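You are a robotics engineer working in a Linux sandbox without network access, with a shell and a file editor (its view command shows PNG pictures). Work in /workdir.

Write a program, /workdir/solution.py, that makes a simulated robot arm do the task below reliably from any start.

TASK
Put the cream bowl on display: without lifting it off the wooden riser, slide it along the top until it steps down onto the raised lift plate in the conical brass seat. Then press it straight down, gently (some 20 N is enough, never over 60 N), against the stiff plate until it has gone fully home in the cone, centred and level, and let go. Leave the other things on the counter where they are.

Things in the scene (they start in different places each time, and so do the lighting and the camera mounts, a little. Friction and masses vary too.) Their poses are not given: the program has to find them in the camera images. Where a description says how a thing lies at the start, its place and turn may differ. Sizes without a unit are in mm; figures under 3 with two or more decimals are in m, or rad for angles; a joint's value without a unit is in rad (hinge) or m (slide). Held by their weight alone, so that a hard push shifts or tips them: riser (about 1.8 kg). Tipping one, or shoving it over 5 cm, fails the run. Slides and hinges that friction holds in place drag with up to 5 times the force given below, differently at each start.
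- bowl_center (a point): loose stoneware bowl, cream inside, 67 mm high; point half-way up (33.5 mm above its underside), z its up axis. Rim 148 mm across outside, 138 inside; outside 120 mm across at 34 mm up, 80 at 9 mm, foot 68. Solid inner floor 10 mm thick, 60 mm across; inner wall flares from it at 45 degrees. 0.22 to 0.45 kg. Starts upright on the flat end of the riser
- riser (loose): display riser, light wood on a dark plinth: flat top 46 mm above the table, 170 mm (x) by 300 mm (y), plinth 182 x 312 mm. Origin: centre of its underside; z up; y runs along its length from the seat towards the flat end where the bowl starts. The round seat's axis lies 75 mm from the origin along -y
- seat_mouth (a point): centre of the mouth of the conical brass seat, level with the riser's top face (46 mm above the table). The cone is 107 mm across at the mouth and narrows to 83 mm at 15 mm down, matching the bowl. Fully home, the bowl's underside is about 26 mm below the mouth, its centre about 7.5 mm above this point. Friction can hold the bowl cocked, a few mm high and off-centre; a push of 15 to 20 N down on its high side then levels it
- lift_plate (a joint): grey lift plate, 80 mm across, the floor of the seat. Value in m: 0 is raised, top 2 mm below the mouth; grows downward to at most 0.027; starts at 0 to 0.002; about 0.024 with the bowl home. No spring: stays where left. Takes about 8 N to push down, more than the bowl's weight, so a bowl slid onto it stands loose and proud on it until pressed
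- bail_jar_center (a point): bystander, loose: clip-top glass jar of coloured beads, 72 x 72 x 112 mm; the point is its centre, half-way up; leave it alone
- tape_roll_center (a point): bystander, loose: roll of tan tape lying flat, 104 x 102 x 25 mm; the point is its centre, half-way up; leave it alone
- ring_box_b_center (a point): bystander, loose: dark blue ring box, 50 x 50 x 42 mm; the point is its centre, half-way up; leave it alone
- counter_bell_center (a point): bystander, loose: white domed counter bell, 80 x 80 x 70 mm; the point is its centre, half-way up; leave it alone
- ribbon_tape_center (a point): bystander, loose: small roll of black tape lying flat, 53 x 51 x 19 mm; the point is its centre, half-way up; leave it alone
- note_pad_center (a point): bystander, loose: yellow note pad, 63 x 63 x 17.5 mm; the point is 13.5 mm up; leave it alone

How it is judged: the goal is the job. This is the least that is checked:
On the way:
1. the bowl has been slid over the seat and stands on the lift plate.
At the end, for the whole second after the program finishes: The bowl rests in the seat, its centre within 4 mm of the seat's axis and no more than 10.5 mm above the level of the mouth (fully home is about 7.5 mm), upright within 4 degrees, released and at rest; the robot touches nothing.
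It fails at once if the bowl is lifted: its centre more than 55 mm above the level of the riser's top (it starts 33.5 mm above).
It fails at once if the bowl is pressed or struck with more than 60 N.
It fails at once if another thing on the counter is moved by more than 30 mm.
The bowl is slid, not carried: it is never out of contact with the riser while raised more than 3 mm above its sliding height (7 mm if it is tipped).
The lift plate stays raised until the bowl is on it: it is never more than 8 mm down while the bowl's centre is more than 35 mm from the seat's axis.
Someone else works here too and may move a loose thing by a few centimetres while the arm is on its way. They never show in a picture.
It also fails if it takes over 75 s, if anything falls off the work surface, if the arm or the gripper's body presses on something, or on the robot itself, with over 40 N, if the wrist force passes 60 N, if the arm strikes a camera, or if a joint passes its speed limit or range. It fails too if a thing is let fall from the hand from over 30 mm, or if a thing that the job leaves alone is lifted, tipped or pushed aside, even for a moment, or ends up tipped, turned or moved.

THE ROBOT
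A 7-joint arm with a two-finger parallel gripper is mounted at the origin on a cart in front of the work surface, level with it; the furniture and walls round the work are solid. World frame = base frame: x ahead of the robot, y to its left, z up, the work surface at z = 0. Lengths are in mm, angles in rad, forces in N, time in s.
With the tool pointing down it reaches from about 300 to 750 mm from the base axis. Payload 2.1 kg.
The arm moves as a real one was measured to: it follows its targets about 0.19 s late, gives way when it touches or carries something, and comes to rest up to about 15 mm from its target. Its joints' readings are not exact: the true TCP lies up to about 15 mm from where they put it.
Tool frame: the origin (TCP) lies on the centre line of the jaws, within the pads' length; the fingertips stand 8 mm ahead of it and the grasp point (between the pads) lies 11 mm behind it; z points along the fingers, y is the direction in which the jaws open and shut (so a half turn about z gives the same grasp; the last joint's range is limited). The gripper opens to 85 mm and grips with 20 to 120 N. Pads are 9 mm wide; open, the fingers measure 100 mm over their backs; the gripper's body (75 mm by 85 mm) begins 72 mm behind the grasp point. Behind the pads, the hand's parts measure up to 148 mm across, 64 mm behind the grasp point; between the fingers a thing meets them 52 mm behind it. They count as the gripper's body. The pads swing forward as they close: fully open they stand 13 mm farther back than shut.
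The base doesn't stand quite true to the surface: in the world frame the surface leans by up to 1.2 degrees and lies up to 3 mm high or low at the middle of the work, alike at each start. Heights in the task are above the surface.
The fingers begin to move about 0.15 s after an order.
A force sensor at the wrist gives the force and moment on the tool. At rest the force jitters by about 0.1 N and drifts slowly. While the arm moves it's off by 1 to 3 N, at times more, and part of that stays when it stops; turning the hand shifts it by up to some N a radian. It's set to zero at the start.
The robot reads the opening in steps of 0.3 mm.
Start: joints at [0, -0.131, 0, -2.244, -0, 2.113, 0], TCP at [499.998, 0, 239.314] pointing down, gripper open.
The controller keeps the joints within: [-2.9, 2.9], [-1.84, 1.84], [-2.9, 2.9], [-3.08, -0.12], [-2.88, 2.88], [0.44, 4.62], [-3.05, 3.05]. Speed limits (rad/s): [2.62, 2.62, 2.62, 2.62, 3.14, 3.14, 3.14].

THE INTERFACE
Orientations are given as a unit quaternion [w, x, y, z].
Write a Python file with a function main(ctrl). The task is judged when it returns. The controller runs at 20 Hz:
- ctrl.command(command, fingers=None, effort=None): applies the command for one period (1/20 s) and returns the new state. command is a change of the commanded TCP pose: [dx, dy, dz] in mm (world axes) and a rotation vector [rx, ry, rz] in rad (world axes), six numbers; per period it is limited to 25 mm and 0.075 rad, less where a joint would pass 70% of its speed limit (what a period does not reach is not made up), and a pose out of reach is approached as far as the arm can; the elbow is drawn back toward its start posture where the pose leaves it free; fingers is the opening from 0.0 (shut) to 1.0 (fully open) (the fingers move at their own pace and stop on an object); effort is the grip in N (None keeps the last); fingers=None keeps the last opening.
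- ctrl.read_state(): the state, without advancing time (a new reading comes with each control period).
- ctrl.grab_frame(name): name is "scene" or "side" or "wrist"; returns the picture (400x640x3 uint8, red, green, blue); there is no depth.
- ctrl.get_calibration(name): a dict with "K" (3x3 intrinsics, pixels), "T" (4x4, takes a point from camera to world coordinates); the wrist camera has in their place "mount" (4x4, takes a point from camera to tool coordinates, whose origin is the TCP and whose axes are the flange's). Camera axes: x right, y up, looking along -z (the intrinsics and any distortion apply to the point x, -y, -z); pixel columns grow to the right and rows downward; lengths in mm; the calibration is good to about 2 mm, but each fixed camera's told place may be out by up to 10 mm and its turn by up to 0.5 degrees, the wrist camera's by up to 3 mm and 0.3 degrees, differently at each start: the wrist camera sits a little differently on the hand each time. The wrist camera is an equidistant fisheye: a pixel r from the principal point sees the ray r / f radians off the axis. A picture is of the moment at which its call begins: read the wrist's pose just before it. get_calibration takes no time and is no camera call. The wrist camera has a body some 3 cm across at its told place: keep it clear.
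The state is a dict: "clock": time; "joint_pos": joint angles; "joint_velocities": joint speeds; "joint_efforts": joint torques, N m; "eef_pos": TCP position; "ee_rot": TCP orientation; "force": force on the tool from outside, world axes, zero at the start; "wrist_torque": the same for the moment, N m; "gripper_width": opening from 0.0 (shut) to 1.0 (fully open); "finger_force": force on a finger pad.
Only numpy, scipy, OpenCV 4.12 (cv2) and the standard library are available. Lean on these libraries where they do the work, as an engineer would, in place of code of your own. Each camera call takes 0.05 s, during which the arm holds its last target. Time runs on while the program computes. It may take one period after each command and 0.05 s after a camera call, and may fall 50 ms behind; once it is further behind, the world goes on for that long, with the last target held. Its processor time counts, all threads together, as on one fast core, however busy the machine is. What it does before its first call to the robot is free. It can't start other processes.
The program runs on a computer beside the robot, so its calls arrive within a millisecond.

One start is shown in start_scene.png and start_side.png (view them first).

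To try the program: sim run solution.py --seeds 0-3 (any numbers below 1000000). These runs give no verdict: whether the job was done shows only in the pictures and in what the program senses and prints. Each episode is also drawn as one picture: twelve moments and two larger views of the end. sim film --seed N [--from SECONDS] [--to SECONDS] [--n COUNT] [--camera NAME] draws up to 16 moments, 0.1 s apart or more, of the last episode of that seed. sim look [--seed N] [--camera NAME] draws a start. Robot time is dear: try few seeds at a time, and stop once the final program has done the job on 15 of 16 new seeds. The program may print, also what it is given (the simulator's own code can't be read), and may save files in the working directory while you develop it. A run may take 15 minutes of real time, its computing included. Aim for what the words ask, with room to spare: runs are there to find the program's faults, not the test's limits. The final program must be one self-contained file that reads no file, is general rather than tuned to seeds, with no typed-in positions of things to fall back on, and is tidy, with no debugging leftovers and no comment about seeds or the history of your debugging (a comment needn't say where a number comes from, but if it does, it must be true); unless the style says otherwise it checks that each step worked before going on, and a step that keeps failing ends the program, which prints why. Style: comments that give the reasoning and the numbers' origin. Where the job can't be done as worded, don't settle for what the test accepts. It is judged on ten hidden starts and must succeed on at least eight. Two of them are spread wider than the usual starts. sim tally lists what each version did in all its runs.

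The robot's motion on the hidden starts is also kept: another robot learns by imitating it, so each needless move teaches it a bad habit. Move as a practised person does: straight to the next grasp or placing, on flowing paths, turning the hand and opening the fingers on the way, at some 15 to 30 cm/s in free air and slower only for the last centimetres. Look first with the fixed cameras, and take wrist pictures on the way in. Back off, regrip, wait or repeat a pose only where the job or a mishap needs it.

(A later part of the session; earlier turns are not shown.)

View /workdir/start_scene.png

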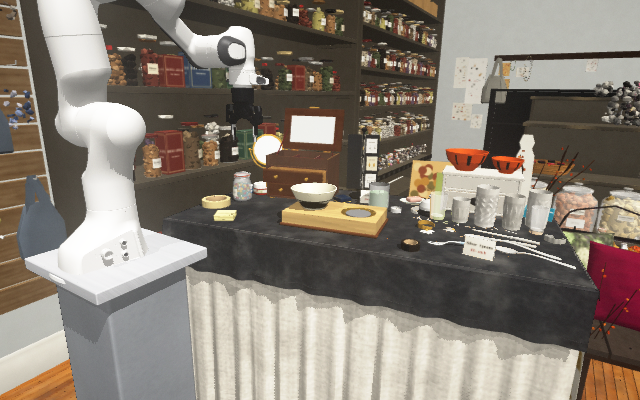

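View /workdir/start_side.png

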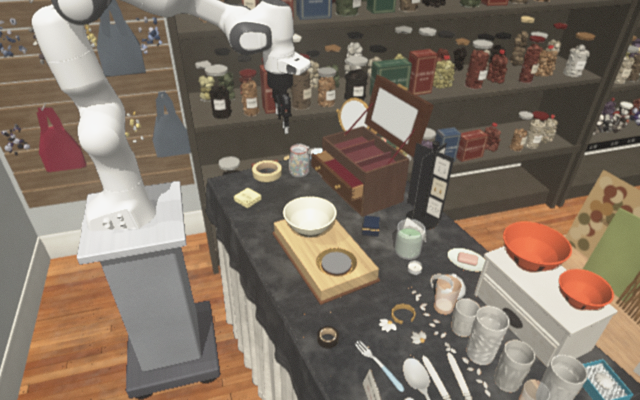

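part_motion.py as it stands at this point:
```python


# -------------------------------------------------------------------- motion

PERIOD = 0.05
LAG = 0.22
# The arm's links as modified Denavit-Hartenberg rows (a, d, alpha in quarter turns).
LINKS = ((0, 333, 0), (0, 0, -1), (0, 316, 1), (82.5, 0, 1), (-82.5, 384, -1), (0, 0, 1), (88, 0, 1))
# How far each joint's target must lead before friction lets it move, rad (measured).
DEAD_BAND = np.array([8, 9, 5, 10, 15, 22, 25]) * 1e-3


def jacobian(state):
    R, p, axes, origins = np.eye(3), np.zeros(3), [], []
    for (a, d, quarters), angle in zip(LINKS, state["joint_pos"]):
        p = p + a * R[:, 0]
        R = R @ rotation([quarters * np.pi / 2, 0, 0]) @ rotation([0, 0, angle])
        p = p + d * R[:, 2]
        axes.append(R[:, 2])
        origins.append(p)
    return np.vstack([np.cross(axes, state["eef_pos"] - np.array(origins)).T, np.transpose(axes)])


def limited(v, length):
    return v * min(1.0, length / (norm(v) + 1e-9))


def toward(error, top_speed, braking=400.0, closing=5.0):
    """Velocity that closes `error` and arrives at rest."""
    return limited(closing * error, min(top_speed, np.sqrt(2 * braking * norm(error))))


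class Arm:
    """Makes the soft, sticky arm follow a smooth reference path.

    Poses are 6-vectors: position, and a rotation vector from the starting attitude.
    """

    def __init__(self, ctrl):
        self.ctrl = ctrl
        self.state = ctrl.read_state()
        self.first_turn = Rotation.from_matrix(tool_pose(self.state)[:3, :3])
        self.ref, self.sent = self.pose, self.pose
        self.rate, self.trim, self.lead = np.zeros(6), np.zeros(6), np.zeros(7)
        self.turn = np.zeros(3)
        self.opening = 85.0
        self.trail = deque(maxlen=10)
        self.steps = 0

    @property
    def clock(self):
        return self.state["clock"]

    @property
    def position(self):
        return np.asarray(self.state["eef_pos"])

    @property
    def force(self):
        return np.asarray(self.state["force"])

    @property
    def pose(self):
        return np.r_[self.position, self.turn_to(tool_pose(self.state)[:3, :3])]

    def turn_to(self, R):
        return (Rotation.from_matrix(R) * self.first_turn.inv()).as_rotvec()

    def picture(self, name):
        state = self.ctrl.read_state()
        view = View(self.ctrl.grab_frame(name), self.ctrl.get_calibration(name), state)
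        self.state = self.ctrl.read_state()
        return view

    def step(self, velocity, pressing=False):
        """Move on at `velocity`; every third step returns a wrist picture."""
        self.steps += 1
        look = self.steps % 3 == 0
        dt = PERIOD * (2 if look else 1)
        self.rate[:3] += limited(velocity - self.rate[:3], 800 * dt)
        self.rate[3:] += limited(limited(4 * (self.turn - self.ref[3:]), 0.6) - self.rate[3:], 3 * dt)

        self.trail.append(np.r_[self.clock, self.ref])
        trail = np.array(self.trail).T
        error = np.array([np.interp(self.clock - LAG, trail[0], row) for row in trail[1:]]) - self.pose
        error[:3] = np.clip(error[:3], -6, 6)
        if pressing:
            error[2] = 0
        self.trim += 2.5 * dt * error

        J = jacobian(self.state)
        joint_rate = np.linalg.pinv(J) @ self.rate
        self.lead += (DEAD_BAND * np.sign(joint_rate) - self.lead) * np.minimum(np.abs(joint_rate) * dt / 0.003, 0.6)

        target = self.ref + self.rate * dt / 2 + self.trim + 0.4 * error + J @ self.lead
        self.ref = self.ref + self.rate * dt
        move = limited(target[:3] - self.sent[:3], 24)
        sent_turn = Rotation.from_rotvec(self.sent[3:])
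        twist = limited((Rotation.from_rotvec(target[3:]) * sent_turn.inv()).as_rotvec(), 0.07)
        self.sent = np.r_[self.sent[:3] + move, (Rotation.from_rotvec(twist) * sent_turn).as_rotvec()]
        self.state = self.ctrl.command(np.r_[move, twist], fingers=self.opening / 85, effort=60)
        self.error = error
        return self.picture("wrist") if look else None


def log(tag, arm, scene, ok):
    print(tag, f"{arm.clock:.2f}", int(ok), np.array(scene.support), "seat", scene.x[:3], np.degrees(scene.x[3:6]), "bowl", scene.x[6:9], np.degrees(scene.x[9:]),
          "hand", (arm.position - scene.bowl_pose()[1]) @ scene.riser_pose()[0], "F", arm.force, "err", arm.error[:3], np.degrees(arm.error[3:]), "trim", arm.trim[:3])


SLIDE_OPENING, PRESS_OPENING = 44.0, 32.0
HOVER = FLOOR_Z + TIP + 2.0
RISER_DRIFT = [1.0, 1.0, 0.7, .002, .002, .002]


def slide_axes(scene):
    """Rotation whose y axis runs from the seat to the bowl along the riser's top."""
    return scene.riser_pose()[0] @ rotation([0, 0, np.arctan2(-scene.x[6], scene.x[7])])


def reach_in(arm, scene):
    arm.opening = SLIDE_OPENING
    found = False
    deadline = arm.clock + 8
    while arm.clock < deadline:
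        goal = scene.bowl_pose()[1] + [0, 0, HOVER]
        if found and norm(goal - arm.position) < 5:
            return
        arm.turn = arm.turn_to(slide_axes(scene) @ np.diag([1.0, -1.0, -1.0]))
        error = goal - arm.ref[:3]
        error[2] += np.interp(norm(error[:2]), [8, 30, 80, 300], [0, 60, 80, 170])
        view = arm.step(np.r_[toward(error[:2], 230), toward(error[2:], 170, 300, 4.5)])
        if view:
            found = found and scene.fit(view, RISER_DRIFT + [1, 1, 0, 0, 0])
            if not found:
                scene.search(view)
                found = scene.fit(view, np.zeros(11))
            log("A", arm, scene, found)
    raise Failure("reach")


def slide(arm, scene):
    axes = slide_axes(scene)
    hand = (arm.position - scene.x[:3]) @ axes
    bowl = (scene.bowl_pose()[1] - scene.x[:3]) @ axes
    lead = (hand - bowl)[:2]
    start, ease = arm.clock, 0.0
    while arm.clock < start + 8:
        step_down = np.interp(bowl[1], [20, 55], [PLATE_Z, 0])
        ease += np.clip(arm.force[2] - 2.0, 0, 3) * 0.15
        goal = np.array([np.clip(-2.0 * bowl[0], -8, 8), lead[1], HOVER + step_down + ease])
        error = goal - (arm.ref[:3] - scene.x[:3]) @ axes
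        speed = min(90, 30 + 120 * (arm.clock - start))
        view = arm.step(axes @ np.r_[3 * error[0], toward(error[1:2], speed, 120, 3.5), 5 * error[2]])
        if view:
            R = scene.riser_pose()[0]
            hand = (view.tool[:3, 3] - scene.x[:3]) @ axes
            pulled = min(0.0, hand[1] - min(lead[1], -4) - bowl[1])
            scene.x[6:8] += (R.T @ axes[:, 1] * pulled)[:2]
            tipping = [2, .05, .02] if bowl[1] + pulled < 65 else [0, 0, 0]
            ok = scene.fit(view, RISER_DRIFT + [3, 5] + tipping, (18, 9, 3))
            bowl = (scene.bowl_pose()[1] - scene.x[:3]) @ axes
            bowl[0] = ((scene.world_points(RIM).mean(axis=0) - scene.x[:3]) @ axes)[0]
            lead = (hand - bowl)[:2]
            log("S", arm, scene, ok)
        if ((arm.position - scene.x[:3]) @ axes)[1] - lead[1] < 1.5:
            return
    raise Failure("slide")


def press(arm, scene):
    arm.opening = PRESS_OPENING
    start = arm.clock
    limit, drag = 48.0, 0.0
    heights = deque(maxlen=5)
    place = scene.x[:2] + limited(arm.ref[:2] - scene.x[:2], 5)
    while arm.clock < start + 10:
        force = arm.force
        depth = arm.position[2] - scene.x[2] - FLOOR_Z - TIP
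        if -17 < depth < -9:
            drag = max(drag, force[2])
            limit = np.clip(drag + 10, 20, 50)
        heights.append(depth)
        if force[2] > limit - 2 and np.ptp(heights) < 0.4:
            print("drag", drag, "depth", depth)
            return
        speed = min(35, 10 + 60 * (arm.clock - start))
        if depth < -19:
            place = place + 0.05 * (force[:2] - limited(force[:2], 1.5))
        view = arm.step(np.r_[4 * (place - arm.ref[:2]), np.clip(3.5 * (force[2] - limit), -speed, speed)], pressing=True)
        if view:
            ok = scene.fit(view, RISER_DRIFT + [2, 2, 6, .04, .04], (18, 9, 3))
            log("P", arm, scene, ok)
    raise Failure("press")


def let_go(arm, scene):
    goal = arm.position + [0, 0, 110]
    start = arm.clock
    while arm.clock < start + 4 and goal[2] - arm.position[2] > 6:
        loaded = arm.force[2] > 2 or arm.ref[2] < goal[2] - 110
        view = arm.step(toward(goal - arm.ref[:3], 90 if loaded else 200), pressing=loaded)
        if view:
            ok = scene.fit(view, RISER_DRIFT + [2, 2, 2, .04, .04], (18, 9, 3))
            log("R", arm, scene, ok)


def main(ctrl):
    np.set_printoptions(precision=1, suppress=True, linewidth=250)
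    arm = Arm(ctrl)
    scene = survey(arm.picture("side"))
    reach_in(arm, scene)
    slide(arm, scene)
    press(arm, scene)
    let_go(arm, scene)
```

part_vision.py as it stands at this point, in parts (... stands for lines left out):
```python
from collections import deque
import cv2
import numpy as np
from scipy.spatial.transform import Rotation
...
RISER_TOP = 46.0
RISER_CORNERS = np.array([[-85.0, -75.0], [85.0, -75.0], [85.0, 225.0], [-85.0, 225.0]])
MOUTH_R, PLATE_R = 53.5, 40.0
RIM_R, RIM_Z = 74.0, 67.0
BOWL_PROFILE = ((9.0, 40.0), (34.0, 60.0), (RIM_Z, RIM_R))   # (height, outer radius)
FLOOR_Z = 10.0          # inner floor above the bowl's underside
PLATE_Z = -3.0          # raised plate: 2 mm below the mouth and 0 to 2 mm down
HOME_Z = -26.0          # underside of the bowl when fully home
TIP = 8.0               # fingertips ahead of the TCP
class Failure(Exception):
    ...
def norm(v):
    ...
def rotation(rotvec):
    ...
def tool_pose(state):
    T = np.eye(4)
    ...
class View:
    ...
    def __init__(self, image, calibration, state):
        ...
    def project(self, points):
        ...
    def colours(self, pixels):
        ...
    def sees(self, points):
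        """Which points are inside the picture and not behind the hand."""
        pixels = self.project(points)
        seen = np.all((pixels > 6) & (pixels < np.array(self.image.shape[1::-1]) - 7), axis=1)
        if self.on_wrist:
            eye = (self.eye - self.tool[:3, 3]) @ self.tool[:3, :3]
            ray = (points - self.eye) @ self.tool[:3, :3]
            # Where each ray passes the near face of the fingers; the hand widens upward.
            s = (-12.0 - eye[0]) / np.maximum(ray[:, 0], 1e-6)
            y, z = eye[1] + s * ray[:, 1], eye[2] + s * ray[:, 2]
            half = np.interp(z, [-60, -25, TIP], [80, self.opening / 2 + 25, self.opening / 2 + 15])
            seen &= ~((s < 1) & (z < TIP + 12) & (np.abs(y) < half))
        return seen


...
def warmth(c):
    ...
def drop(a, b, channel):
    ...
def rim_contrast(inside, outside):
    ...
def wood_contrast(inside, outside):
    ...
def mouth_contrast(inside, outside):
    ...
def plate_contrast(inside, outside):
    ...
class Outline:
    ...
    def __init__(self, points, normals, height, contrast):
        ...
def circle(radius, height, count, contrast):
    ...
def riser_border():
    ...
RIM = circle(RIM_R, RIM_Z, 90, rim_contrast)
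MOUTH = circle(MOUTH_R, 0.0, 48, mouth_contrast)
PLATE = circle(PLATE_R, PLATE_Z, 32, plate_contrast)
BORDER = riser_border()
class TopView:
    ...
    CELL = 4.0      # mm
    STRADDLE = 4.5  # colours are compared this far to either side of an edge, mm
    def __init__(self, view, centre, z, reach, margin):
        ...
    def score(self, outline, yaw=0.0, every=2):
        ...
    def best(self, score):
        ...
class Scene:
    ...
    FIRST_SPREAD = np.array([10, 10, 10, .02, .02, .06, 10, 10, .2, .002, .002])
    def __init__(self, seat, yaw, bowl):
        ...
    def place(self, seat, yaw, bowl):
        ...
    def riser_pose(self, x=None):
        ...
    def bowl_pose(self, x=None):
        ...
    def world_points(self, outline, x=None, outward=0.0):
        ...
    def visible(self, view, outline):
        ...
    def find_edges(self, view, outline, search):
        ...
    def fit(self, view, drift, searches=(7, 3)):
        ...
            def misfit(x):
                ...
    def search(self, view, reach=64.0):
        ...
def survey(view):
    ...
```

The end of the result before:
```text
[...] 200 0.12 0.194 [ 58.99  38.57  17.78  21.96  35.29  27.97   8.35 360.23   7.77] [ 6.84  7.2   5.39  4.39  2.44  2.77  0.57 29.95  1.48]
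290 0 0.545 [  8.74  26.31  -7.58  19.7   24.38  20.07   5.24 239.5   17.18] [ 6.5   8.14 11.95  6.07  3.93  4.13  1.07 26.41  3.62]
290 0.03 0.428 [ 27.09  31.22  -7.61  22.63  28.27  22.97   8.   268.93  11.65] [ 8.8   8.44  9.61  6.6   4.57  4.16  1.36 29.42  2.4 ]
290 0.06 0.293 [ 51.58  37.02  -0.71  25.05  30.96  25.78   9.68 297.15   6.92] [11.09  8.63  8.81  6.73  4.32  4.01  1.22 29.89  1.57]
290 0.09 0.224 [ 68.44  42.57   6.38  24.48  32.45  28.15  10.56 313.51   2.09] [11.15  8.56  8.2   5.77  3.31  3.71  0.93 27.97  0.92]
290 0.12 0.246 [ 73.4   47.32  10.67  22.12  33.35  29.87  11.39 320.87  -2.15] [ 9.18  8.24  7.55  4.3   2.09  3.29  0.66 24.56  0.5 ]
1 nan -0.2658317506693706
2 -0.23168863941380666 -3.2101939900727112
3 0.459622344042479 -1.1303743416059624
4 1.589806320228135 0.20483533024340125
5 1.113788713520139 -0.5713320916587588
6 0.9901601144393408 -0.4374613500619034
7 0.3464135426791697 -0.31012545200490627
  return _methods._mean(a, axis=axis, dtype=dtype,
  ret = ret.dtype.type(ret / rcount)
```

```bash
cd /workdir; python3 - <<'E'
s=open('part_motion.py').read()
a=s.index('# How far each joint');b=s.index('def limited')
s=s[:a]+'''FLANGE = 107.0          # along the last joint's axis
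# The arm acts as springs and dampers at the joints and at the flange, plus dry friction.
JOINT_SPRING = np.diag([40, 30, 45, 25, 35, 25, 10.0])
JOINT_DAMPER = np.diag([4, 6, 5, 5, 3, 2, 0.7])
FLANGE_SPRING = np.diag([400e-6] * 3 + [15.0] * 3)
FLANGE_DAMPER = np.diag([37e-6] * 3 + [2.3] * 3)
FRICTION = np.array([0.9, 1.2, 0.8, 0.7, 0.7, 0.6, 0.3])


def jacobians(state):
    """Jacobians of the TCP and of the flange."""
    R, p, axes, origins = np.eye(3), np.zeros(3), [], []
    for (a, d, quarters), angle in zip(LINKS, state["joint_pos"]):
        p = p + a * R[:, 0]
        R = R @ rotation([quarters * np.pi / 2, 0, 0]) @ rotation([0, 0, angle])
        p = p + d * R[:, 2]
        axes.append(R[:, 2])
        origins.append(p)
    return [np.vstack([np.cross(axes, point - np.array(origins)).T, np.transpose(axes)])
            for point in (state["eef_pos"], p + FLANGE * R[:, 2])]


'''+s[b:]
a=s.index('        J = jacobian(self.state)');b=s.index('        self.ref = self.ref + self.rate * dt')
s=s[:a]+'''        J, Jf = jacobians(self.state)
        give = J @ np.linalg.inv(JOINT_SPRING + Jf.T @ FLANGE_SPRING @ Jf)
        joint_rate = np.linalg.pinv(J) @ self.rate
        self.slip += (np.sign(joint_rate) - self.slip) * np.minimum(np.abs(joint_rate) * dt / 0.002, 0.6)
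        drag = FRICTION * self.slip + (JOINT_DAMPER + Jf.T @ FLANGE_DAMPER @ Jf) @ joint_rate
        lead = give @ drag - 0.1 * self.rate
        if pressing:
            sag = give @ J[2]
            lead += np.r_[sag[:2], 0, sag[3:]] / sag[2] * min(0.0, self.ref[2] - self.position[2])

        target = self.ref + self.rate * dt / 2 + self.trim + 0.4 * error + lead
'''+s[b:]
s=s.replace('self.trim, self.lead =','self.trim, self.slip =')
s=s.replace("ease += np.clip(arm.force[2] - 2.0, 0, 3) * 0.15","ease = min(3.0, ease + np.clip(arm.force[2] - 2.0, 0, 3) * 0.15)")
s=s.replace('''(arm.position - scene.bowl_pose()[1]) @ scene.riser_pose()[0], "F"''','''(arm.shot - scene.bowl_pose()[1]) @ scene.riser_pose()[0], "F"''').replace("        self.error = error\n","        self.error = error\n        self.shot = self.position\n")
open('part_motion.py','w').write(s)
s=open('part_vision.py').read()
s=s.replace("            seen &= ~((s < 1) & (z < TIP + 12) & (np.abs(y) < half))","            between = (np.abs(y) < 0.3 * self.opening) & (z > -40)\n            seen &= between | (s > 1) | (z > TIP + 12) | (np.abs(y) > half)")
open('part_vision.py','w').write(s)
E
cat part_vision.py part_motion.py rec.py > dev.py; sim run dev.py --seeds 1-3 | sed -E 's/seat \[[^]]*\] \[[^]]*\]//'
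```

```text
seed 1: ran (9.5 s, 0.05 s of it while the program computed)
  peaks (forces smoothed over 0.04 s; joint_speed as a share of its limit): {'wrist_N': 19.39, 'joint_speed': 0.28}
  printed:
    A 0.25 1 [56 65 78 78]  bowl [ -3.  128.3  -0. ] [ 0. -0.] hand [ 35.3 272.5 186.7] F [ 0.4  1.  -0.4] err [-0.  0. -0.] [-0. -0.  0.] trim [0. 0. 0.]
    A 0.45 1 [53 65 90 90]  bowl [ -3.2 128.8  -0.1] [ 0. -0.] hand [ 33.7 263.  181.1] F [-0.6  2.1  0.3] err [0.3 0.4 1.9] [-0.  -0.2 -1.2] trim [0.1 0.2 0.7]
    A 0.65 1 [52 70 94 94]  bowl [ -3.3 129.3  -0.1] [ 0. -0.] hand [ 29.4 223.4 171. ] F [ 0.4  1.1 -0.9] err [-0.8 -1.1  2.3] [-0.  -0.1  0.5] trim [-0.2 -0.4  1.9]
    A 0.85 1 [58 73 91 91]  bowl [ -2.9 129.6  -0.1] [ 0.1 -0. ] hand [ 18.3 173.1 156.6] F [-0.9 -0.  -0.6] err [2.1 4.4 2.7] [-0.  -0.   1.1] trim [0.4 1.1 3.1]
    A 1.05 1 [62 68 93 94]  bowl [ -2.7 129.4  -0.2] [0.1 0. ] hand [ 14.8 130.1 143. ] F [-0.7  0.8  1.5] err [3.1 3.7 0.5] [ 0.  -0.3  0.4] trim [2.2 3.3 3.7]
    A 1.25 1 [ 54  66 112 117]  bowl [ -2.6 127.3  -0.3] [0.1 0. ] hand [ 14.2  86.8 125.4] F [0.6 1.2 0.3] err [-2.  -1.8 -1.5] [-0.2 -0.1  0.1] trim [1.6 2.7 3. ]
    A 1.45 1 [ 46  52 102 106]  bowl [ -2.7 127.2  -0.3] [0.2 0. ] hand [  6.4  40.9 103.9] F [1.9 0.6 0. ] err [-1.3 -1.2  0.7] [-0.1 -0.1  0. ] trim [0.7 1.9 3.1]
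    A 1.65 1 [38 47 88 95]  bowl [ -2.7 126.9  -0.3] [ 0.2 -0. ] hand [-2.  10.5 79.2] F [-0.7  0.9 -0. ] err [2.7 0.7 3.7] [-0.1 -0.   0. ] trim [1.6 2.1 4.7]
    A 1.85 1 [36 44 83 90]  bowl [ -2.8 126.6  -0.3] [ 0.2 -0. ] hand [-2.8  3.7 50.2] F [0.8 0.7 1.4] err [4.3 0.6 0.4] [-0.1 -0.  -0.1] trim [3.8 2.6 5.1]
    A 2.05 1 [33 42 81 89]  bowl [ -2.9 126.5  -0.4] [ 0.2 -0. ] hand [ 0.8  5.5 28.5] F [ 0.5  1.  -0.3] err [ 0.6 -4.7  0.6] [-0.  -0.1 -0.3] trim [4.4 0.7 5.2]
    S 2.25 1 [33 42 79 88]  bowl [ -3.  126.3  -0.4] [ 0.2 -0. ] hand [-0.3  2.9 22.1] F [ 0.5  0.8 -0.5] err [ 0.4 -4.3  2.2] [-0.1 -0.1 -0.2] trim [ 4.5 -1.7  6.3]
    S 2.45 1 [34 43 75 87]  bowl [ -3.  126.   -0.4] [ 0.2 -0. ] hand [ 1.8 -3.8 25. ] F [0.2 0.3 0.5] err [-1.   1.4 -2.2] [0.  0.3 0.2] trim [ 4.3 -1.7  5.7]
    S 2.65 1 [38 43 74 87]  bowl [ -2.4 123.1  -0.4] [ 0.1 -0. ] hand [ 3.6 -7.9 24.8] F [-0.2  2.5  3.6] err [-4.2  1.8 -4.1] [0.  0.5 0.3] trim [ 2.4 -0.6  3.6]
    S 2.85 1 [35 42 77 86]  bowl [  0.  113.3  -0.4] [ 0.1 -0. ] hand [ 1.6 -8.4 24.9] F [0.2 2.4 3.3] err [-3.7 -1.4 -4.2] [-0.2  0.3  0.2] trim [ 0.4 -1.1  1.6]
    S 3.05 1 [34 40 78 88]  bowl [ 3.1 95.5 -0.5] [ 0.1 -0. ] hand [-3.2 -8.3 24.5] F [-0.   1.6  3.1] err [-2.2 -1.1 -3.8] [-0.1  0.3  0.2] trim [-0.8 -1.8 -0.4]
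    S 3.25 1 [34 40 78 84]  bowl [ 0.3 76.2 -0.5] [ 0.1 -0. ] hand [-2.7 -7.7 23.8] F [0.7 2.2 1.1] err [-1.3  0.3 -2.8] [-0.   0.3  0.2] trim [-1.4 -1.7 -1.9]
    S 3.45 1 [40 40 73 74]  bowl [-1.9 62.2 -0.1] [9.1 0.1] hand [ -3.8 -11.7  19.9] F [-0.8  2.7  4.6] err [-0.3  0.9  0.7] [-0.1  0.1  0.1] trim [-1.7 -1.3 -2. ]
    S 3.65 1 [40 40 68 68]  bowl [-2.1 45.2 -1.7] [ 6.  -0.2] hand [ -3.2 -11.7  22.7] F [ 0.1  1.3 -0.6] err [-0.3  0.2  1.6] [-0.2  0.   0.1] trim [-1.8 -1.1 -1. ]
    S 3.85 1 [40 41 65 65]  bowl [-1.7 26.8 -3.2] [ 3.4 -0.1] hand [ -1.6 -10.5  24.3] F [0.4 1.5 0.1] err [-0.  -0.4  1.5] [-0.2  0.1  0.1] trim [-1.9 -1.3 -0.2]
    S 4.05 1 [40 42 64 64]  bowl [-1.2 11.8 -5.1] [0.2 0.4] hand [ 0.  -9.1 26.8] F [-0.2  1.9  1.9] err [ 0.7 -0.9  0.7] [-0.1  0.1  0. ] trim [-1.5 -1.7  0.3]
    S 4.25 1 [42 42 65 65]  bowl [-1.   4.7 -5.4] [0.1 1. ] hand [ 1.6 -8.8 26.8] F [-0.2  1.2  2.1] err [ 0.8 -1.2 -0.1] [-0.1  0.1 -0. ] trim [-1.1 -2.3  0.4]
    S 4.45 1 [42 42 64 64]  bowl [-1.1  2.1 -5.5] [0.2 1.2] hand [ 2.5 -8.9 26.8] F [0.  1.8 3. ] err [-0.4 -0.9 -1. ] [ 0.   0.2 -0.1] trim [-1.1 -2.8 -0. ]
    S 4.65 1 [41 42 64 64]  bowl [-1.1  1.8 -5.6] [0.3 1.4] hand [ 2.1 -9.  26.7] F [0.8 1.4 3.9] err [-0.6 -1.5 -1.4] [-0.1  0.2 -0.1] trim [-1.4 -3.5 -0.7]
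    P 4.85 1 [41 41 64 65]  bowl [-0.3  1.4 -5.4] [0.7 1.3] hand [ 0.3 -9.3 26.5] F [0.8 1.9 3.6] err [-0.6 -1.1  0. ] [-0.1  0.2 -0.1] trim [-1.7 -4.1 -1.1]
    P 5.05 1 [40 41 63 64]  bowl [-0.   1.  -5.5] [0.2 1.2] hand [-1.6 -9.  25.7] F [-0.2  0.3  0.2] err [-0.5 -0.6  0. ] [ 0.1  0.  -0.3] trim [-2.  -4.5 -1.1]
    P 5.25 1 [39 39 62 63]  bowl [ 0.1  1.  -5.5] [0.2 1.1] hand [-3.5 -5.9 20.3] F [-2.1  1.4  6.3] err [ 2.7 -0.7  0. ] [-0.2 -0.5 -0.2] trim [-0.9 -4.7 -1.1]
    P 5.45 1 [39 39 63 63]  bowl [ 0.1  0.6 -5.7] [0.4 1.3] hand [-1.8 -6.1 19.9] F [-1.9  0.9  7.6] err [ 1.1 -0.2  0. ] [-0.  -0.4 -0. ] trim [-0.1 -4.9 -1.1]
    P 5.65 1 [39 39 62 63]  bowl [ 0.1  0.5 -5.7] [0.6 1.3] hand [-1.7 -6.3 19.5] F [-1.6  0.9  9.5] err [0.6 0.4 0. ] [-0.1 -0.2 -0. ] trim [ 0.2 -4.7 -1.1]
    P 5.85 1 [39 39 63 63]  bowl [ 0.4  0.6 -7.7] [0.6 1. ] hand [-2.1 -6.2 19.4] F [-1.2  0.5 10.1] err [0.7 0.3 0. ] [-0.1 -0.1 -0.1] trim [ 0.5 -4.5 -1.1]
    P 6.05 1 [38 39 64 64]  bowl [  0.6   0.6 -13.2] [0.7 0.8] hand [-2.4 -6.2 19.2] F [-0.8 -0.  10.6] err [0.8 0.3 0. ] [-0.1 -0.1 -0.2] trim [ 0.9 -4.4 -1.1]
    P 6.25 1 [39 39 64 64]  bowl [  0.6   0.5 -20.4] [0.6 0.8] hand [-2.5 -6.1 19.1] F [-1.1  0.9 10.6] err [0.7 0.2 0. ] [-0.1 -0.1 -0.2] trim [ 1.3 -4.3 -1.1]
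    P 6.45 1 [39 39 64 64]  bowl [  0.5   0.8 -27.2] [0.6 0.3] hand [-2.2 -6.4 19. ] F [-2.2  1.2 13.7] err [0.7 0.  0. ] [-0.2 -0.  -0.2] trim [ 1.6 -4.3 -1.1]
    P 6.65 1 [40 40 63 64]  bowl [ -0.2   1.1 -28.1] [0.5 0.4] hand [-1.4 -6.4 18.9] F [-2.9  2.  16.4] err [ 0.5 -0.5  0. ] [-0.2 -0.  -0.3] trim [ 1.9 -4.5 -1.1]
    P 6.85 1 [41 41 64 64]  bowl [ -0.3   0.9 -28.2] [0.3 0.5] hand [-1.2 -6.2 18.8] F [-3.1  2.4 18.2] err [ 0.5 -0.5  0. ] [-0.2 -0.  -0.2] trim [ 2.1 -4.8 -1.1]
    drag 10.583865016380875 depth -27.4692837650418
    R 7.05 1 [41 41 64 64]  bowl [ -0.4   0.9 -28.2] [0.3 0.6] hand [-1.1 -6.3 18.7] F [-1.7  2.5 17.3] err [ 0.3 -0.4  0. ] [-0.1 -0.1 -0.1] trim [ 2.3 -5.  -1.1]
    R 7.25 1 [41 41 64 64]  bowl [ -0.5   0.9 -28.2] [0.2 0.7] hand [-1.2 -6.  19.2] F [1.1 1.2 6.3] err [ 0.4 -0.4  0. ] [ 0.2 -0.3 -0.1] trim [ 2.5 -5.1 -1.1]
    R 7.45 1 [40 41 64 64]  bowl [ -0.6   1.  -28.1] [0.2 0.8] hand [-1.1 -6.  19.9] F [0.5 0.6 0. ] err [ 0.3 -0.1  0. ] [ 0.4 -0.5  0.1] trim [ 2.6 -5.2 -1.1]
    R 7.65 1 [41 41 65 65]  bowl [ -0.8   0.9 -28.1] [0.1 1. ] hand [ 0.  -7.7 25.5] F [ 0.2 -0.3 -1.1] err [-0.7  1.   0.5] [ 0.7 -0.3  0.1] trim [ 2.4 -4.9 -1.9]
    R 7.85 1 [45 45 65 65]  bowl [ -0.8   0.8 -27.9] [-0.1  1. ] hand [ 0.6 -8.1 49.1] F [-1.   1.5 -1.5] err [-2.3  2.8  5.1] [1.  0.2 0.1] trim [ 1.3 -3.6  0.4]
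    R 8.05 1 [50 51 66 66]  bowl [ -0.8   0.3 -28.1] [-0.5  1. ] hand [ 0.5 -5.  95.4] F [-0.5  1.6 -0.1] err [-0.6  1.1  2.1] [0.5 0.  0.2] trim [ 1.  -2.9  2.2]
    tag 242841
seed 2: ran (9.4 s)
  peaks (forces smoothed over 0.04 s; joint_speed as a share of its limit): {'wrist_N': 18.52, 'joint_speed': 0.17}
  printed:
    A 0.25 1 [62 65 51 53]  bowl [ -8.1 127.5  -0. ] [-0.  0.] hand [-45.6 273.8 191.9] F [0.  0.6 0.6] err [-0.  0.  0.] [-0. -0.  0.] trim [0. 0. 0.]
    A 0.45 1 [63 66 50 52]  bowl [ -8.2 126.5  -0. ] [-0.  0.] hand [-44.7 263.7 187.8] F [ 0.4  1.1 -0.7] err [0.5 1.3 2. ] [-0.  -0.2  0.1] trim [0.2 0.6 0.8]
    A 0.65 1 [52 54 52 53]  bowl [ -8.  126.3  -0. ] [0. 0.] hand [-37.8 226.7 176.8] F [-0.8  1.9  0.5] err [-0.  -0.6  2.4] [ 0.  -0.2  0.2] trim [0.2 0.3 1.8]
    A 0.85 1 [38 48 52 56]  bowl [ -7.9 126.3  -0. ] [0. 0.] hand [-33.  177.2 161.3] F [-0.2  0.   0.1] err [2.3 2.3 3.8] [-0.2 -0.   0.3] trim [1.  1.  3.6]
    A 1.05 1 [50 55 51 59]  bowl [ -7.8 126.4  -0. ] [0. 0.] hand [-23.5 133.3 147.6] F [0.2 0.  0.7] err [1.6 2.5 0.1] [-0.1 -0.   0.3] trim [2.1 2.4 4.1]
    A 1.25 1 [59 59 63 75]  bowl [ -7.6 128.8   0. ] [-0.   0.1] hand [-13.4  90.8 128.5] F [-0.   0.2 -0.5] err [-1.6  0.2 -1.9] [ 0.2 -0.1 -0. ] trim [1.5 2.6 3.2]
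    A 1.45 1 [ 45  47  92 102]  bowl [ -5.8 128.6  -0. ] [-0.   0.1] hand [ -7.3  46.5 106.1] F [ 0.3 -0.  -0.9] err [-1.1 -1.1  0.7] [-0.  -0.2 -0. ] trim [0.8 2.1 3.2]
    A 1.65 1 [36 46 82 95]  bowl [ -5.7 128.4  -0. ] [-0.   0.1] hand [-5.1 12.1 83. ] F [-0.6 -0.7  0.2] err [1.8 0.  3.3] [-0.1 -0.1  0. ] trim [1.4 1.9 4.6]
    A 1.85 1 [32 43 78 89]  bowl [ -5.7 128.4  -0. ] [-0.   0.1] hand [-4.8  1.5 53. ] F [ 0.2 -0.2 -0.7] err [3.9 1.2 0.2] [ 0.  0. -0.] trim [3.3 2.5 4.9]
    A 2.05 1 [30 41 76 87]  bowl [ -5.5 128.5  -0. ] [-0.   0.1] hand [-1.9  4.2 29. ] F [ 0.4 -0.1 -0.5] err [ 1.2 -3.4  0.7] [ 0.  -0.1 -0.3] trim [4.1 1.3 4.9]
    S 2.25 1 [32 41 76 86]  bowl [ -5.5 128.9  -0.1] [-0.   0.1] hand [-1.3  3.2 20.9] F [-0.7  0.  -0.3] err [ 0.  -4.7  2.6] [-0.  -0.1 -0.3] trim [ 4.1 -1.2  6.2]
    S 2.45 1 [30 42 72 83]  bowl [ -5.5 129.3  -0.1] [-0.   0.1] hand [ 1.6 -3.9 23.5] F [-0.1  0.1  0.1] err [-0.8  1.2 -1.8] [ 0.1  0.2 -0. ] trim [ 4.  -1.3  5.8]
    S 2.65 1 [29 43 73 82]  bowl [ -5.  126.6  -0.1] [0.  0.1] hand [ 2.7 -8.5 24.1] F [0.1 2.  1.9] err [-2.7  3.2 -4.2] [0.2 0.3 0.2] trim [2.7 0.4 3.7]
    S 2.85 1 [33 42 75 86]  bowl [ -3.4 117.9  -0.1] [0.  0.1] hand [ 1.7 -8.5 24. ] F [-0.3  2.9  3.1] err [-2.9 -0.9 -4.3] [0.  0.1 0.1] trim [1.2 0.3 1.6]
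    S 3.05 1 [32 41 81 88]  bowl [ -1.5 100.   -0.1] [0.  0.1] hand [-0.7 -8.4 23.9] F [0.3 1.3 4.1] err [-2.1 -1.2 -4. ] [0.1 0.2 0. ] trim [ 0.1 -0.4 -0.5]
    S 3.25 1 [29 40 79 85]  bowl [-0.2 79.3 -0.1] [0.  0.1] hand [-3.5 -8.  24. ] F [-0.1  1.4  3.2] err [-0.6  1.4 -3.5] [0.1 0.1 0.1] trim [-0.3  0.  -2.3]
    S 3.45 1 [37 39 77 77]  bowl [-1.2 64.7  0. ] [7.6 0.1] hand [ -4.2 -11.   21.4] F [-0.4  3.1  5.9] err [ 0.1  1.6 -1.1] [0.1 0.  0. ] trim [-0.3  0.8 -3.2]
    S 3.65 1 [41 41 67 67]  bowl [-3.1 49.3  0.3] [ 7.  -0.4] hand [ -2.4 -12.3  21.6] F [0.2 0.8 1.8] err [-0.2  0.6  0.8] [ 0.1 -0.   0. ] trim [-0.3  1.2 -2.6]
    S 3.85 1 [41 41 62 62]  bowl [-3.8 31.  -0.2] [ 5.5 -0.8] hand [ -1.3 -11.9  22.5] F [-0.6  1.3  3. ] err [0.  0.  0.8] [-0.  -0.1  0. ] trim [-0.4  1.2 -2.2]
    S 4.05 1 [39 42 60 60]  bowl [-3.4 14.5 -1.9] [ 2.8 -0.7] hand [  0.8 -10.9  25. ] F [0.3 1.1 2.9] err [1.1 0.1 0.5] [-0.1 -0.1  0. ] trim [ 0.   1.2 -1.8]
    S 4.25 1 [42 43 60 60]  bowl [-2.9  6.1 -1.9] [2.5 0.1] hand [  4.6 -10.2  25. ] F [-0.9  1.6  3.7] err [ 1.1 -1.  -0.4] [-0.2  0.   0. ] trim [ 0.6  0.8 -1.9]
    S 4.45 1 [44 44 59 59]  bowl [-3.1  2.3 -2.1] [2.  1.2] hand [ 8.4 -8.9 24.9] F [-0.9  1.9  4.8] err [ 0.1 -1.9 -1.6] [-0.3  0.1  0. ] trim [ 0.8 -0.2 -2.5]
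    S 4.65 1 [44 44 59 59]  bowl [-3.4  0.9 -2.1] [1.9 1.6] hand [ 9.9 -8.5 24.9] F [-0.5  1.8  5.4] err [-0.8 -1.9 -2.3] [-0.3  0.3  0.1] trim [ 0.5 -1.1 -3.6]
    P 4.85 1 [44 44 59 59]  bowl [-4.   0.8 -2.3] [1.8 2.1] hand [10.4 -8.3 25.1] F [ 0.7 -0.1  0.4] err [-1.4 -1.9  0. ] [-0.3  0.3  0.1] trim [-0.1 -2.1 -3.6]
    P 5.05 1 [40 42 62 62]  bowl [-4.3  0.8 -2.5] [1.4 2.2] hand [ 6.  -5.6 19.7] F [-2.1  0.7  7.1] err [ 0.5 -2.5  0. ] [-0.5  0.   0.1] trim [-0.2 -3.3 -3.6]
    P 5.25 1 [42 42 62 62]  bowl [-4.3  0.6 -2.8] [1.4 2.3] hand [ 5.5 -5.1 18.1] F [-2.9  1.3  8.1] err [ 1.3 -1.5  0. ] [-0.4 -0.2 -0.1] trim [ 0.5 -4.2 -3.6]
    P 5.45 1 [42 42 62 62]  bowl [-4.3  0.6 -3.8] [1.4 2.3] hand [ 5.5 -5.1 18.2] F [-2.4  0.3  8.6] err [ 0.8 -0.7  0. ] [-0.3 -0.2 -0.1] trim [ 1.  -4.6 -3.6]
    P 5.65 1 [42 42 62 62]  bowl [-4.2  0.6 -8.1] [1.4 2.2] hand [ 5.4 -5.1 18.1] F [-2.   0.6  8.5] err [ 0.8 -0.5  0. ] [-0.2 -0.1 -0.2] trim [ 1.4 -4.9 -3.6]
    P 5.85 1 [42 42 63 63]  bowl [ -4.2   0.6 -15. ] [1.5 2.2] hand [ 5.4 -5.2 18.1] F [-2.2  0.   8.9] err [ 0.7 -0.5  0. ] [-0.3 -0.  -0.2] trim [ 1.7 -5.2 -3.6]
    P 6.05 1 [42 42 63 63]  bowl [ -4.    0.5 -22.2] [1.4 2.2] hand [ 5.2 -5.2 17.9] F [-2.2  0.8 10.8] err [ 0.6 -0.6  0. ] [-0.3 -0.  -0.2] trim [ 2.  -5.4 -3.6]
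    P 6.25 1 [42 42 63 63]  bowl [ -2.3   0.8 -25.4] [1.1 2.7] hand [ 5.9 -5.  18.3] F [-1.2  1.3 13.1] err [-1.5 -0.8  0. ] [-0.2  0.3 -0.4] trim [ 1.5 -5.8 -3.6]
    P 6.45 1 [42 42 64 64]  bowl [ -1.7   1.2 -26.1] [1.2 2.5] hand [ 5.6 -5.1 18.2] F [-1.3  2.2 16. ] err [-2.2 -1.3  0. ] [-0.1  0.3 -0.3] trim [ 0.4 -6.4 -3.6]
    P 6.65 1 [42 42 64 64]  bowl [ -1.3   1.2 -25.9] [1.2 2.2] hand [ 5.3 -5.1 18. ] F [-0.9  2.2 16.9] err [-2.2 -1.2  0. ] [-0.1  0.3 -0.2] trim [-0.7 -7.  -3.6]
    P 6.85 1 [42 42 64 64]  bowl [ -1.3   1.2 -26. ] [1.3 2.1] hand [ 5.2 -5.1 18. ] F [-0.3  2.2 18.1] err [-2.2 -1.1  0. ] [-0.1  0.3 -0.2] trim [-1.8 -7.6 -3.6]
    drag 8.944452515167043 depth -26.07997346541122
    R 7.05 1 [42 42 64 64]  bowl [ -1.2   1.2 -26. ] [1.3 2.1] hand [ 5.2 -5.1 18. ] F [ 2.3  2.4 13.9] err [-2.2 -1.1  0. ] [-0.1  0.2 -0.2] trim [-2.9 -8.1 -3.6]
    R 7.25 1 [42 42 63 63]  bowl [ -1.3   1.1 -25.9] [1.1 2.2] hand [ 5.  -5.1 18.1] F [2.9 2.6 5. ] err [-2.  -0.7  0. ] [ 0.3 -0.1  0.1] trim [-3.9 -8.5 -3.6]
    R 7.45 1 [42 42 63 63]  bowl [ -1.2   1.2 -25.7] [1.2 2.1] hand [ 3.8 -6.3 18.4] F [ 0.6  0.9 -0.3] err [-1.4  0.  -6. ] [ 0.7 -0.3  0.4] trim [-4.7 -8.6 -5.1]
    R 7.65 1 [41 41 64 64]  bowl [ -1.3   1.3 -25.7] [1.2 2. ] hand [ 0.4 -9.5 26.5] F [-0.3 -0.8 -1.6] err [2.1 3.2 5.4] [ 0.9 -0.6  0.3] trim [-4.  -7.3 -3.3]
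    R 7.85 1 [46 46 64 64]  bowl [ -1.9   1.4 -25.3] [1.4 2.5] hand [ 1.  -9.  64.7] F [-1.5 -1.7 -0.5] err [4.4 4.1 6. ] [ 0.7 -0.7  0.5] trim [-1.8 -5.3 -0.3]
    R 8.05 1 [51 53 66 66]  bowl [ -3.    1.5 -25.3] [1.3 3.6] hand [  6.2  -7.8 111.2] F [0.  0.2 2. ] err [ 1.5  4.9 -2. ] [ 0.7 -0.2  0.5] trim [-0.7 -2.9 -0.1]
    tag 249026
seed 3: ran (9.55 s)
  peaks (forces smoothed over 0.04 s; joint_speed as a share of its limit): {'wrist_N': 19.16, 'joint_speed': 0.26}
  printed:
    A 0.25 1 [50 61 79 81]  bowl [-11.6 126.2  -0. ] [0. 0.] hand [ 25.4 321.3 180.9] F [-0.3  1.1 -0.3] err [ 0.  0. -0.] [ 0. -0.  0.] trim [ 0.  0. -0.]
    A 0.45 1 [44 62 82 84]  bowl [-11.5 124.6  -0. ] [-0.  0.] hand [ 23.7 311.4 180.9] F [-0.2  1.7 -0.7] err [0.3 0.5 0.5] [-0.  -0.1 -1.2] trim [0.1 0.3 0.2]
    A 0.65 1 [54 65 89 89]  bowl [-11.7 123.1  -0.1] [0. 0.] hand [ 20.9 272.3 181.5] F [0.4 1.  1. ] err [ 1.1 -1.   1.2] [-0.1 -0.1  0.9] trim [ 0.6 -0.4  0.6]
    A 0.85 1 [43 71 91 91]  bowl [-12.  122.2  -0.1] [0. 0.] hand [ 15.4 222.4 172.5] F [-0.3  2.6 -0.8] err [2.8 4.  3.1] [-0.1  0.1  0.8] trim [1.8 1.  2. ]
    A 1.05 1 [59 81 86 86]  bowl [-11.9 122.2  -0.2] [0. 0.] hand [ 13.8 179.2 159.8] F [-0.3  1.4 -1.2] err [3.1 3.2 2.6] [-0.  -0.1  0.3] trim [3.5 2.8 3.5]
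    A 1.25 1 [58 80 84 85]  bowl [-11.4 121.9  -0.2] [0. 0.] hand [ 15.  136.2 145.7] F [-0.1  0.5  1. ] err [-1.8 -0.9 -0.8] [ 0.1 -0.4 -0. ] trim [3.  2.7 3.3]
    A 1.45 1 [ 54  65  98 106]  bowl [-10.8 121.3  -0.2] [0.1 0. ] hand [  9.5  88.2 125.5] F [ 1.3 -0.2  0.4] err [-3.  -0.8 -0.1] [-0.2 -0.2  0.1] trim [1.4 2.  3.1]
    A 1.65 1 [46 52 89 96]  bowl [-10.9 121.1  -0.2] [0.1 0. ] hand [  2.7  42.3 105.7] F [-0.9 -0.6  1.1] err [0.1 1.2 1.4] [-0.1 -0.1  0.1] trim [1.2 2.5 3.7]
    A 1.85 1 [34 49 77 90]  bowl [-11.  120.9  -0.2] [0. 0.] hand [-1.8 13.1 83.2] F [-0.7 -1.7  0.6] err [ 2.4 -0.6  2.5] [-0.1 -0.   0. ] trim [2.1 2.4 4.8]
    A 2.05 1 [31 44 72 84]  bowl [-11.  121.   -0.2] [ 0. -0.] hand [-3.1  5.1 52.1] F [-1.1  0.1 -0.3] err [ 3.9 -1.3 -0.1] [-0.1 -0.  -0.2] trim [4.1 1.9 4.9]
    A 2.25 1 [28 42 65 78]  bowl [-11.1 121.1  -0.2] [ 0. -0.] hand [-0.7  5.2 28.4] F [ 0.2  0.6 -0.6] err [ 1.2 -4.9  1.5] [-0.1 -0.1 -0.3] trim [ 4.9 -0.2  5.2]
    S 2.45 1 [29 42 63 77]  bowl [-11.2 121.1  -0.2] [ 0. -0.] hand [ 0.5  1.8 22.4] F [-0.5 -0.1 -0.1] err [-0.3 -3.6  2.3] [-0.1 -0.1 -0.2] trim [ 4.9 -2.4  6.5]
    S 2.65 1 [29 43 59 76]  bowl [-11.1 121.   -0.2] [ 0. -0.] hand [ 3.7 -4.3 25.1] F [ 0.3  0.6 -0.4] err [-3.2  2.2 -2.7] [0.1 0.4 0.1] trim [ 3.7 -1.9  5.6]
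    S 2.85 1 [30 43 60 73]  bowl [-11.3 120.8  -0.2] [ 0. -0.] hand [  4.6 -10.5  23.6] F [-0.1  1.6  2.9] err [-4.2  1.9 -3.6] [0.  0.5 0.3] trim [ 1.5 -0.8  3.7]
    S 3.05 1 [27 42 63 77]  bowl [ -8.7 110.7  -0.2] [ 0. -0.] hand [  2.5 -10.7  23.7] F [-0.7  1.2  1.8] err [-3.  -0.8 -3.2] [-0.2  0.3  0.2] trim [-0.  -0.9  2.3]
    S 3.25 1 [29 41 71 82]  bowl [-6.3 93.1 -0.2] [ 0. -0.] hand [  0.3 -10.6  23.5] F [-0.   1.2  2. ] err [-1.6 -0.7 -2.9] [-0.2  0.3  0.2] trim [-0.9 -1.4  0.8]
    S 3.45 1 [33 42 67 76]  bowl [-6.7 73.8 -0.2] [0. 0.] hand [  0.9 -10.   23.2] F [-1.   1.3  1.6] err [-1.   0.3 -2.5] [-0.1  0.3  0.2] trim [-1.4 -1.3 -0.5]
    S 3.65 1 [35 40 69 71]  bowl [-5.6 56.2  0.6] [3.5 0.3] hand [ -0.8 -10.3  19.6] F [-0.1  0.3  0.7] err [-0.6  0.3 -0.2] [-0.1  0.2  0.2] trim [-1.7 -1.2 -0.9]
    S 3.85 1 [38 41 66 67]  bowl [-4.3 38.9 -1.4] [2.6 0.9] hand [ -0.1 -10.9  21.4] F [-0.5  0.3  0. ] err [-0.3  0.4  1.6] [-0.1  0.1  0.1] trim [-1.9 -1.   0. ]
    S 4.05 1 [39 41 60 63]  bowl [-3.7 22.3 -2.5] [0.7 1.7] hand [  1.4 -10.3  22.8] F [-0.3  0.3  1.3] err [ 0.1 -0.4  0.7] [-0.1  0.   0. ] trim [-1.9 -1.2  0.4]
    S 4.25 1 [39 42 61 63]  bowl [-3.4  9.7 -3.9] [-2.3  2.2] hand [ 2.4 -9.  24.8] F [-0.3  1.   2.5] err [ 0.4 -1.2 -0.6] [-0.1  0.1  0. ] trim [-1.7 -1.8  0.3]
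    S 4.45 1 [40 42 59 62]  bowl [-3.4  3.7 -3.9] [-2.1  2.4] hand [ 3.2 -8.9 24.6] F [-0.7  1.3  3.3] err [ 0.1 -1.  -1.5] [-0.1  0.1 -0. ] trim [-1.6 -2.3 -0.2]
    S 4.65 1 [38 42 60 62]  bowl [-3.8  1.8 -4. ] [-1.9  2.7] hand [ 4.1 -9.  24.5] F [-0.6  1.7  3.7] err [-0.5 -1.  -2.2] [-0.   0.1 -0.1] trim [-1.8 -2.8 -1.3]
    S 4.85 1 [40 42 60 62]  bowl [-3.8  1.  -4. ] [-1.4  3. ] hand [ 4.2 -9.2 24.4] F [-0.7  1.9  3.7] err [-0.7 -0.9 -2.3] [-0.   0.1 -0.2] trim [-2.1 -3.3 -2.5]
    P 5.05 1 [40 41 60 62]  bowl [-3.9  0.4 -4.2] [-1.5  3.4] hand [ 4.1 -9.2 24.6] F [ 0.4 -0.5  0.2] err [-0.5 -0.4  0. ] [ 0.   0.1 -0.3] trim [-2.4 -3.5 -2.5]
    P 5.25 1 [38 40 60 62]  bowl [-4.2  0.7 -4.7] [-2.3  3.3] hand [ 1.3 -6.6 20.8] F [-0.2 -0.5  0.3] err [ 2.  -0.7  0. ] [-0.1 -0.3 -0.2] trim [-1.8 -3.8 -2.5]
    P 5.45 1 [37 41 60 62]  bowl [-4.2  0.3 -4.8] [-2.5  3.5] hand [ 2.6 -4.8 17.3] F [-2.4  1.1  8.2] err [ 1.9 -1.8  0. ] [-0.2 -0.5  0. ] trim [-0.7 -4.7 -2.5]
    P 5.65 1 [41 41 61 62]  bowl [-3.8 -0.1 -5.1] [-2.4  3.7] hand [ 3.2 -4.8 17.3] F [-1.9  1.1  9.1] err [ 0.3 -0.6  0. ] [-0.  -0.2  0. ] trim [-0.4 -5.1 -2.5]
    P 5.85 1 [36 41 60 62]  bowl [-3.6 -0.1 -6. ] [-2.3  3.5] hand [ 3.  -4.9 17.3] F [-1.6  0.7  9.6] err [ 0.4 -0.4  0. ] [-0.2 -0.1  0. ] trim [-0.3 -5.3 -2.5]
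    P 6.05 1 [36 41 60 62]  bowl [ -3.2  -0.  -10.9] [-2.2  3.1] hand [ 2.6 -5.  17.2] F [-1.6  0.3 10.2] err [ 0.4 -0.5  0. ] [-0.2 -0.  -0.1] trim [-0.1 -5.5 -2.5]
    P 6.25 1 [38 41 60 62]  bowl [ -3.2  -0.1 -17.9] [-2.3  3.1] hand [ 2.6 -4.9 17.1] F [-1.7  0.9 10.1] err [ 0.3 -0.5  0. ] [-0.2 -0.  -0.1] trim [ 0.1 -5.8 -2.5]
    P 6.45 1 [41 41 59 62]  bowl [ -3.1  -0.3 -25.1] [-2.5  3.1] hand [ 2.5 -4.7 17. ] F [-0.9 -0.3 12.4] err [ 0.3 -0.7  0. ] [-0.2  0.  -0.2] trim [ 0.3 -6.1 -2.5]
    P 6.65 1 [40 41 59 62]  bowl [ -3.   -1.2 -27.2] [-2.5  3.3] hand [ 2.9 -4.8 17.1] F [-3.1  2.3 16.5] err [-0.3  0.2  0. ] [-0.1  0.2 -0.2] trim [ 0.2 -6.1 -2.5]
    P 6.85 1 [39 41 59 62]  bowl [ -2.8  -1.3 -27.2] [-2.6  3.1] hand [ 2.7 -4.7 17.1] F [-3.   2.1 17.7] err [-0.3  0.2  0. ] [-0.1  0.1 -0.3] trim [ 0.  -5.9 -2.5]
    P 7.05 1 [41 41 59 62]  bowl [ -2.8  -1.2 -27.1] [-2.6  3.2] hand [ 2.7 -4.7 17. ] F [-2.6  1.9 18.7] err [-0.4  0.3  0. ] [-0.1  0.1 -0.3] trim [-0.2 -5.8 -2.5]
    drag 10.212585265287638 depth -28.149148445486865
    R 7.25 1 [41 41 58 62]  bowl [ -2.7  -1.2 -27.1] [-2.5  3.1] hand [ 2.6 -4.8 17.1] F [ 1.4  0.2 12.4] err [-0.6  0.5  0. ] [-0.   0.1 -0.2] trim [-0.5 -5.6 -2.5]
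    R 7.45 1 [39 41 62 62]  bowl [ -2.7  -1.2 -27.1] [-2.5  3. ] hand [ 2.4 -4.7 17.4] F [2.1 0.3 3.3] err [-0.6  0.6  0. ] [ 0.3 -0.3  0. ] trim [-0.8 -5.3 -2.5]
    R 7.65 1 [37 40 60 62]  bowl [ -2.8  -1.3 -26.8] [-2.8  3.1] hand [ 1.4 -4.4 17.6] F [-0.4 -0.1 -0.9] err [ 0.   0.8 -6. ] [ 0.5 -0.5  0.1] trim [-0.9 -4.9 -4.7]
    R 7.85 1 [40 41 59 62]  bowl [ -3.   -1.4 -26.6] [-2.9  3.3] hand [ 1.7 -5.3 28.9] F [-0.6 -1.4 -1.6] err [0.3 1.7 5.3] [ 0.9 -0.4  0. ] trim [-0.6 -4.3 -3. ]
    R 8.05 1 [46 47 61 63]  bowl [ -3.7  -2.1 -26.2] [-3.3  4. ] hand [ 2.7 -3.1 70.8] F [ 0.1 -0.5  0.3] err [0.8 1.1 6. ] [ 0.7 -0.3  0.1] trim [-0.3 -3.6  0. ]
    R 8.25 1 [53 54 61 63]  bowl [ -4.3  -2.6 -25.6] [-3.7  4.5] hand [  5.   -2.9 114.6] F [-0.7  0.5  1.3] err [-0.3  1.9 -3.2] [ 0.6 -0.   0.2] trim [-0.3 -2.8 -0.3]
    tag 224670
seed 1 drawn, picture: /workdir/pics/film_18_1.png
seed 2 drawn, picture: /workdir/pics/film_18_2.png
seed 3 drawn, picture: /workdir/pics/film_18_3.png
3 run
```

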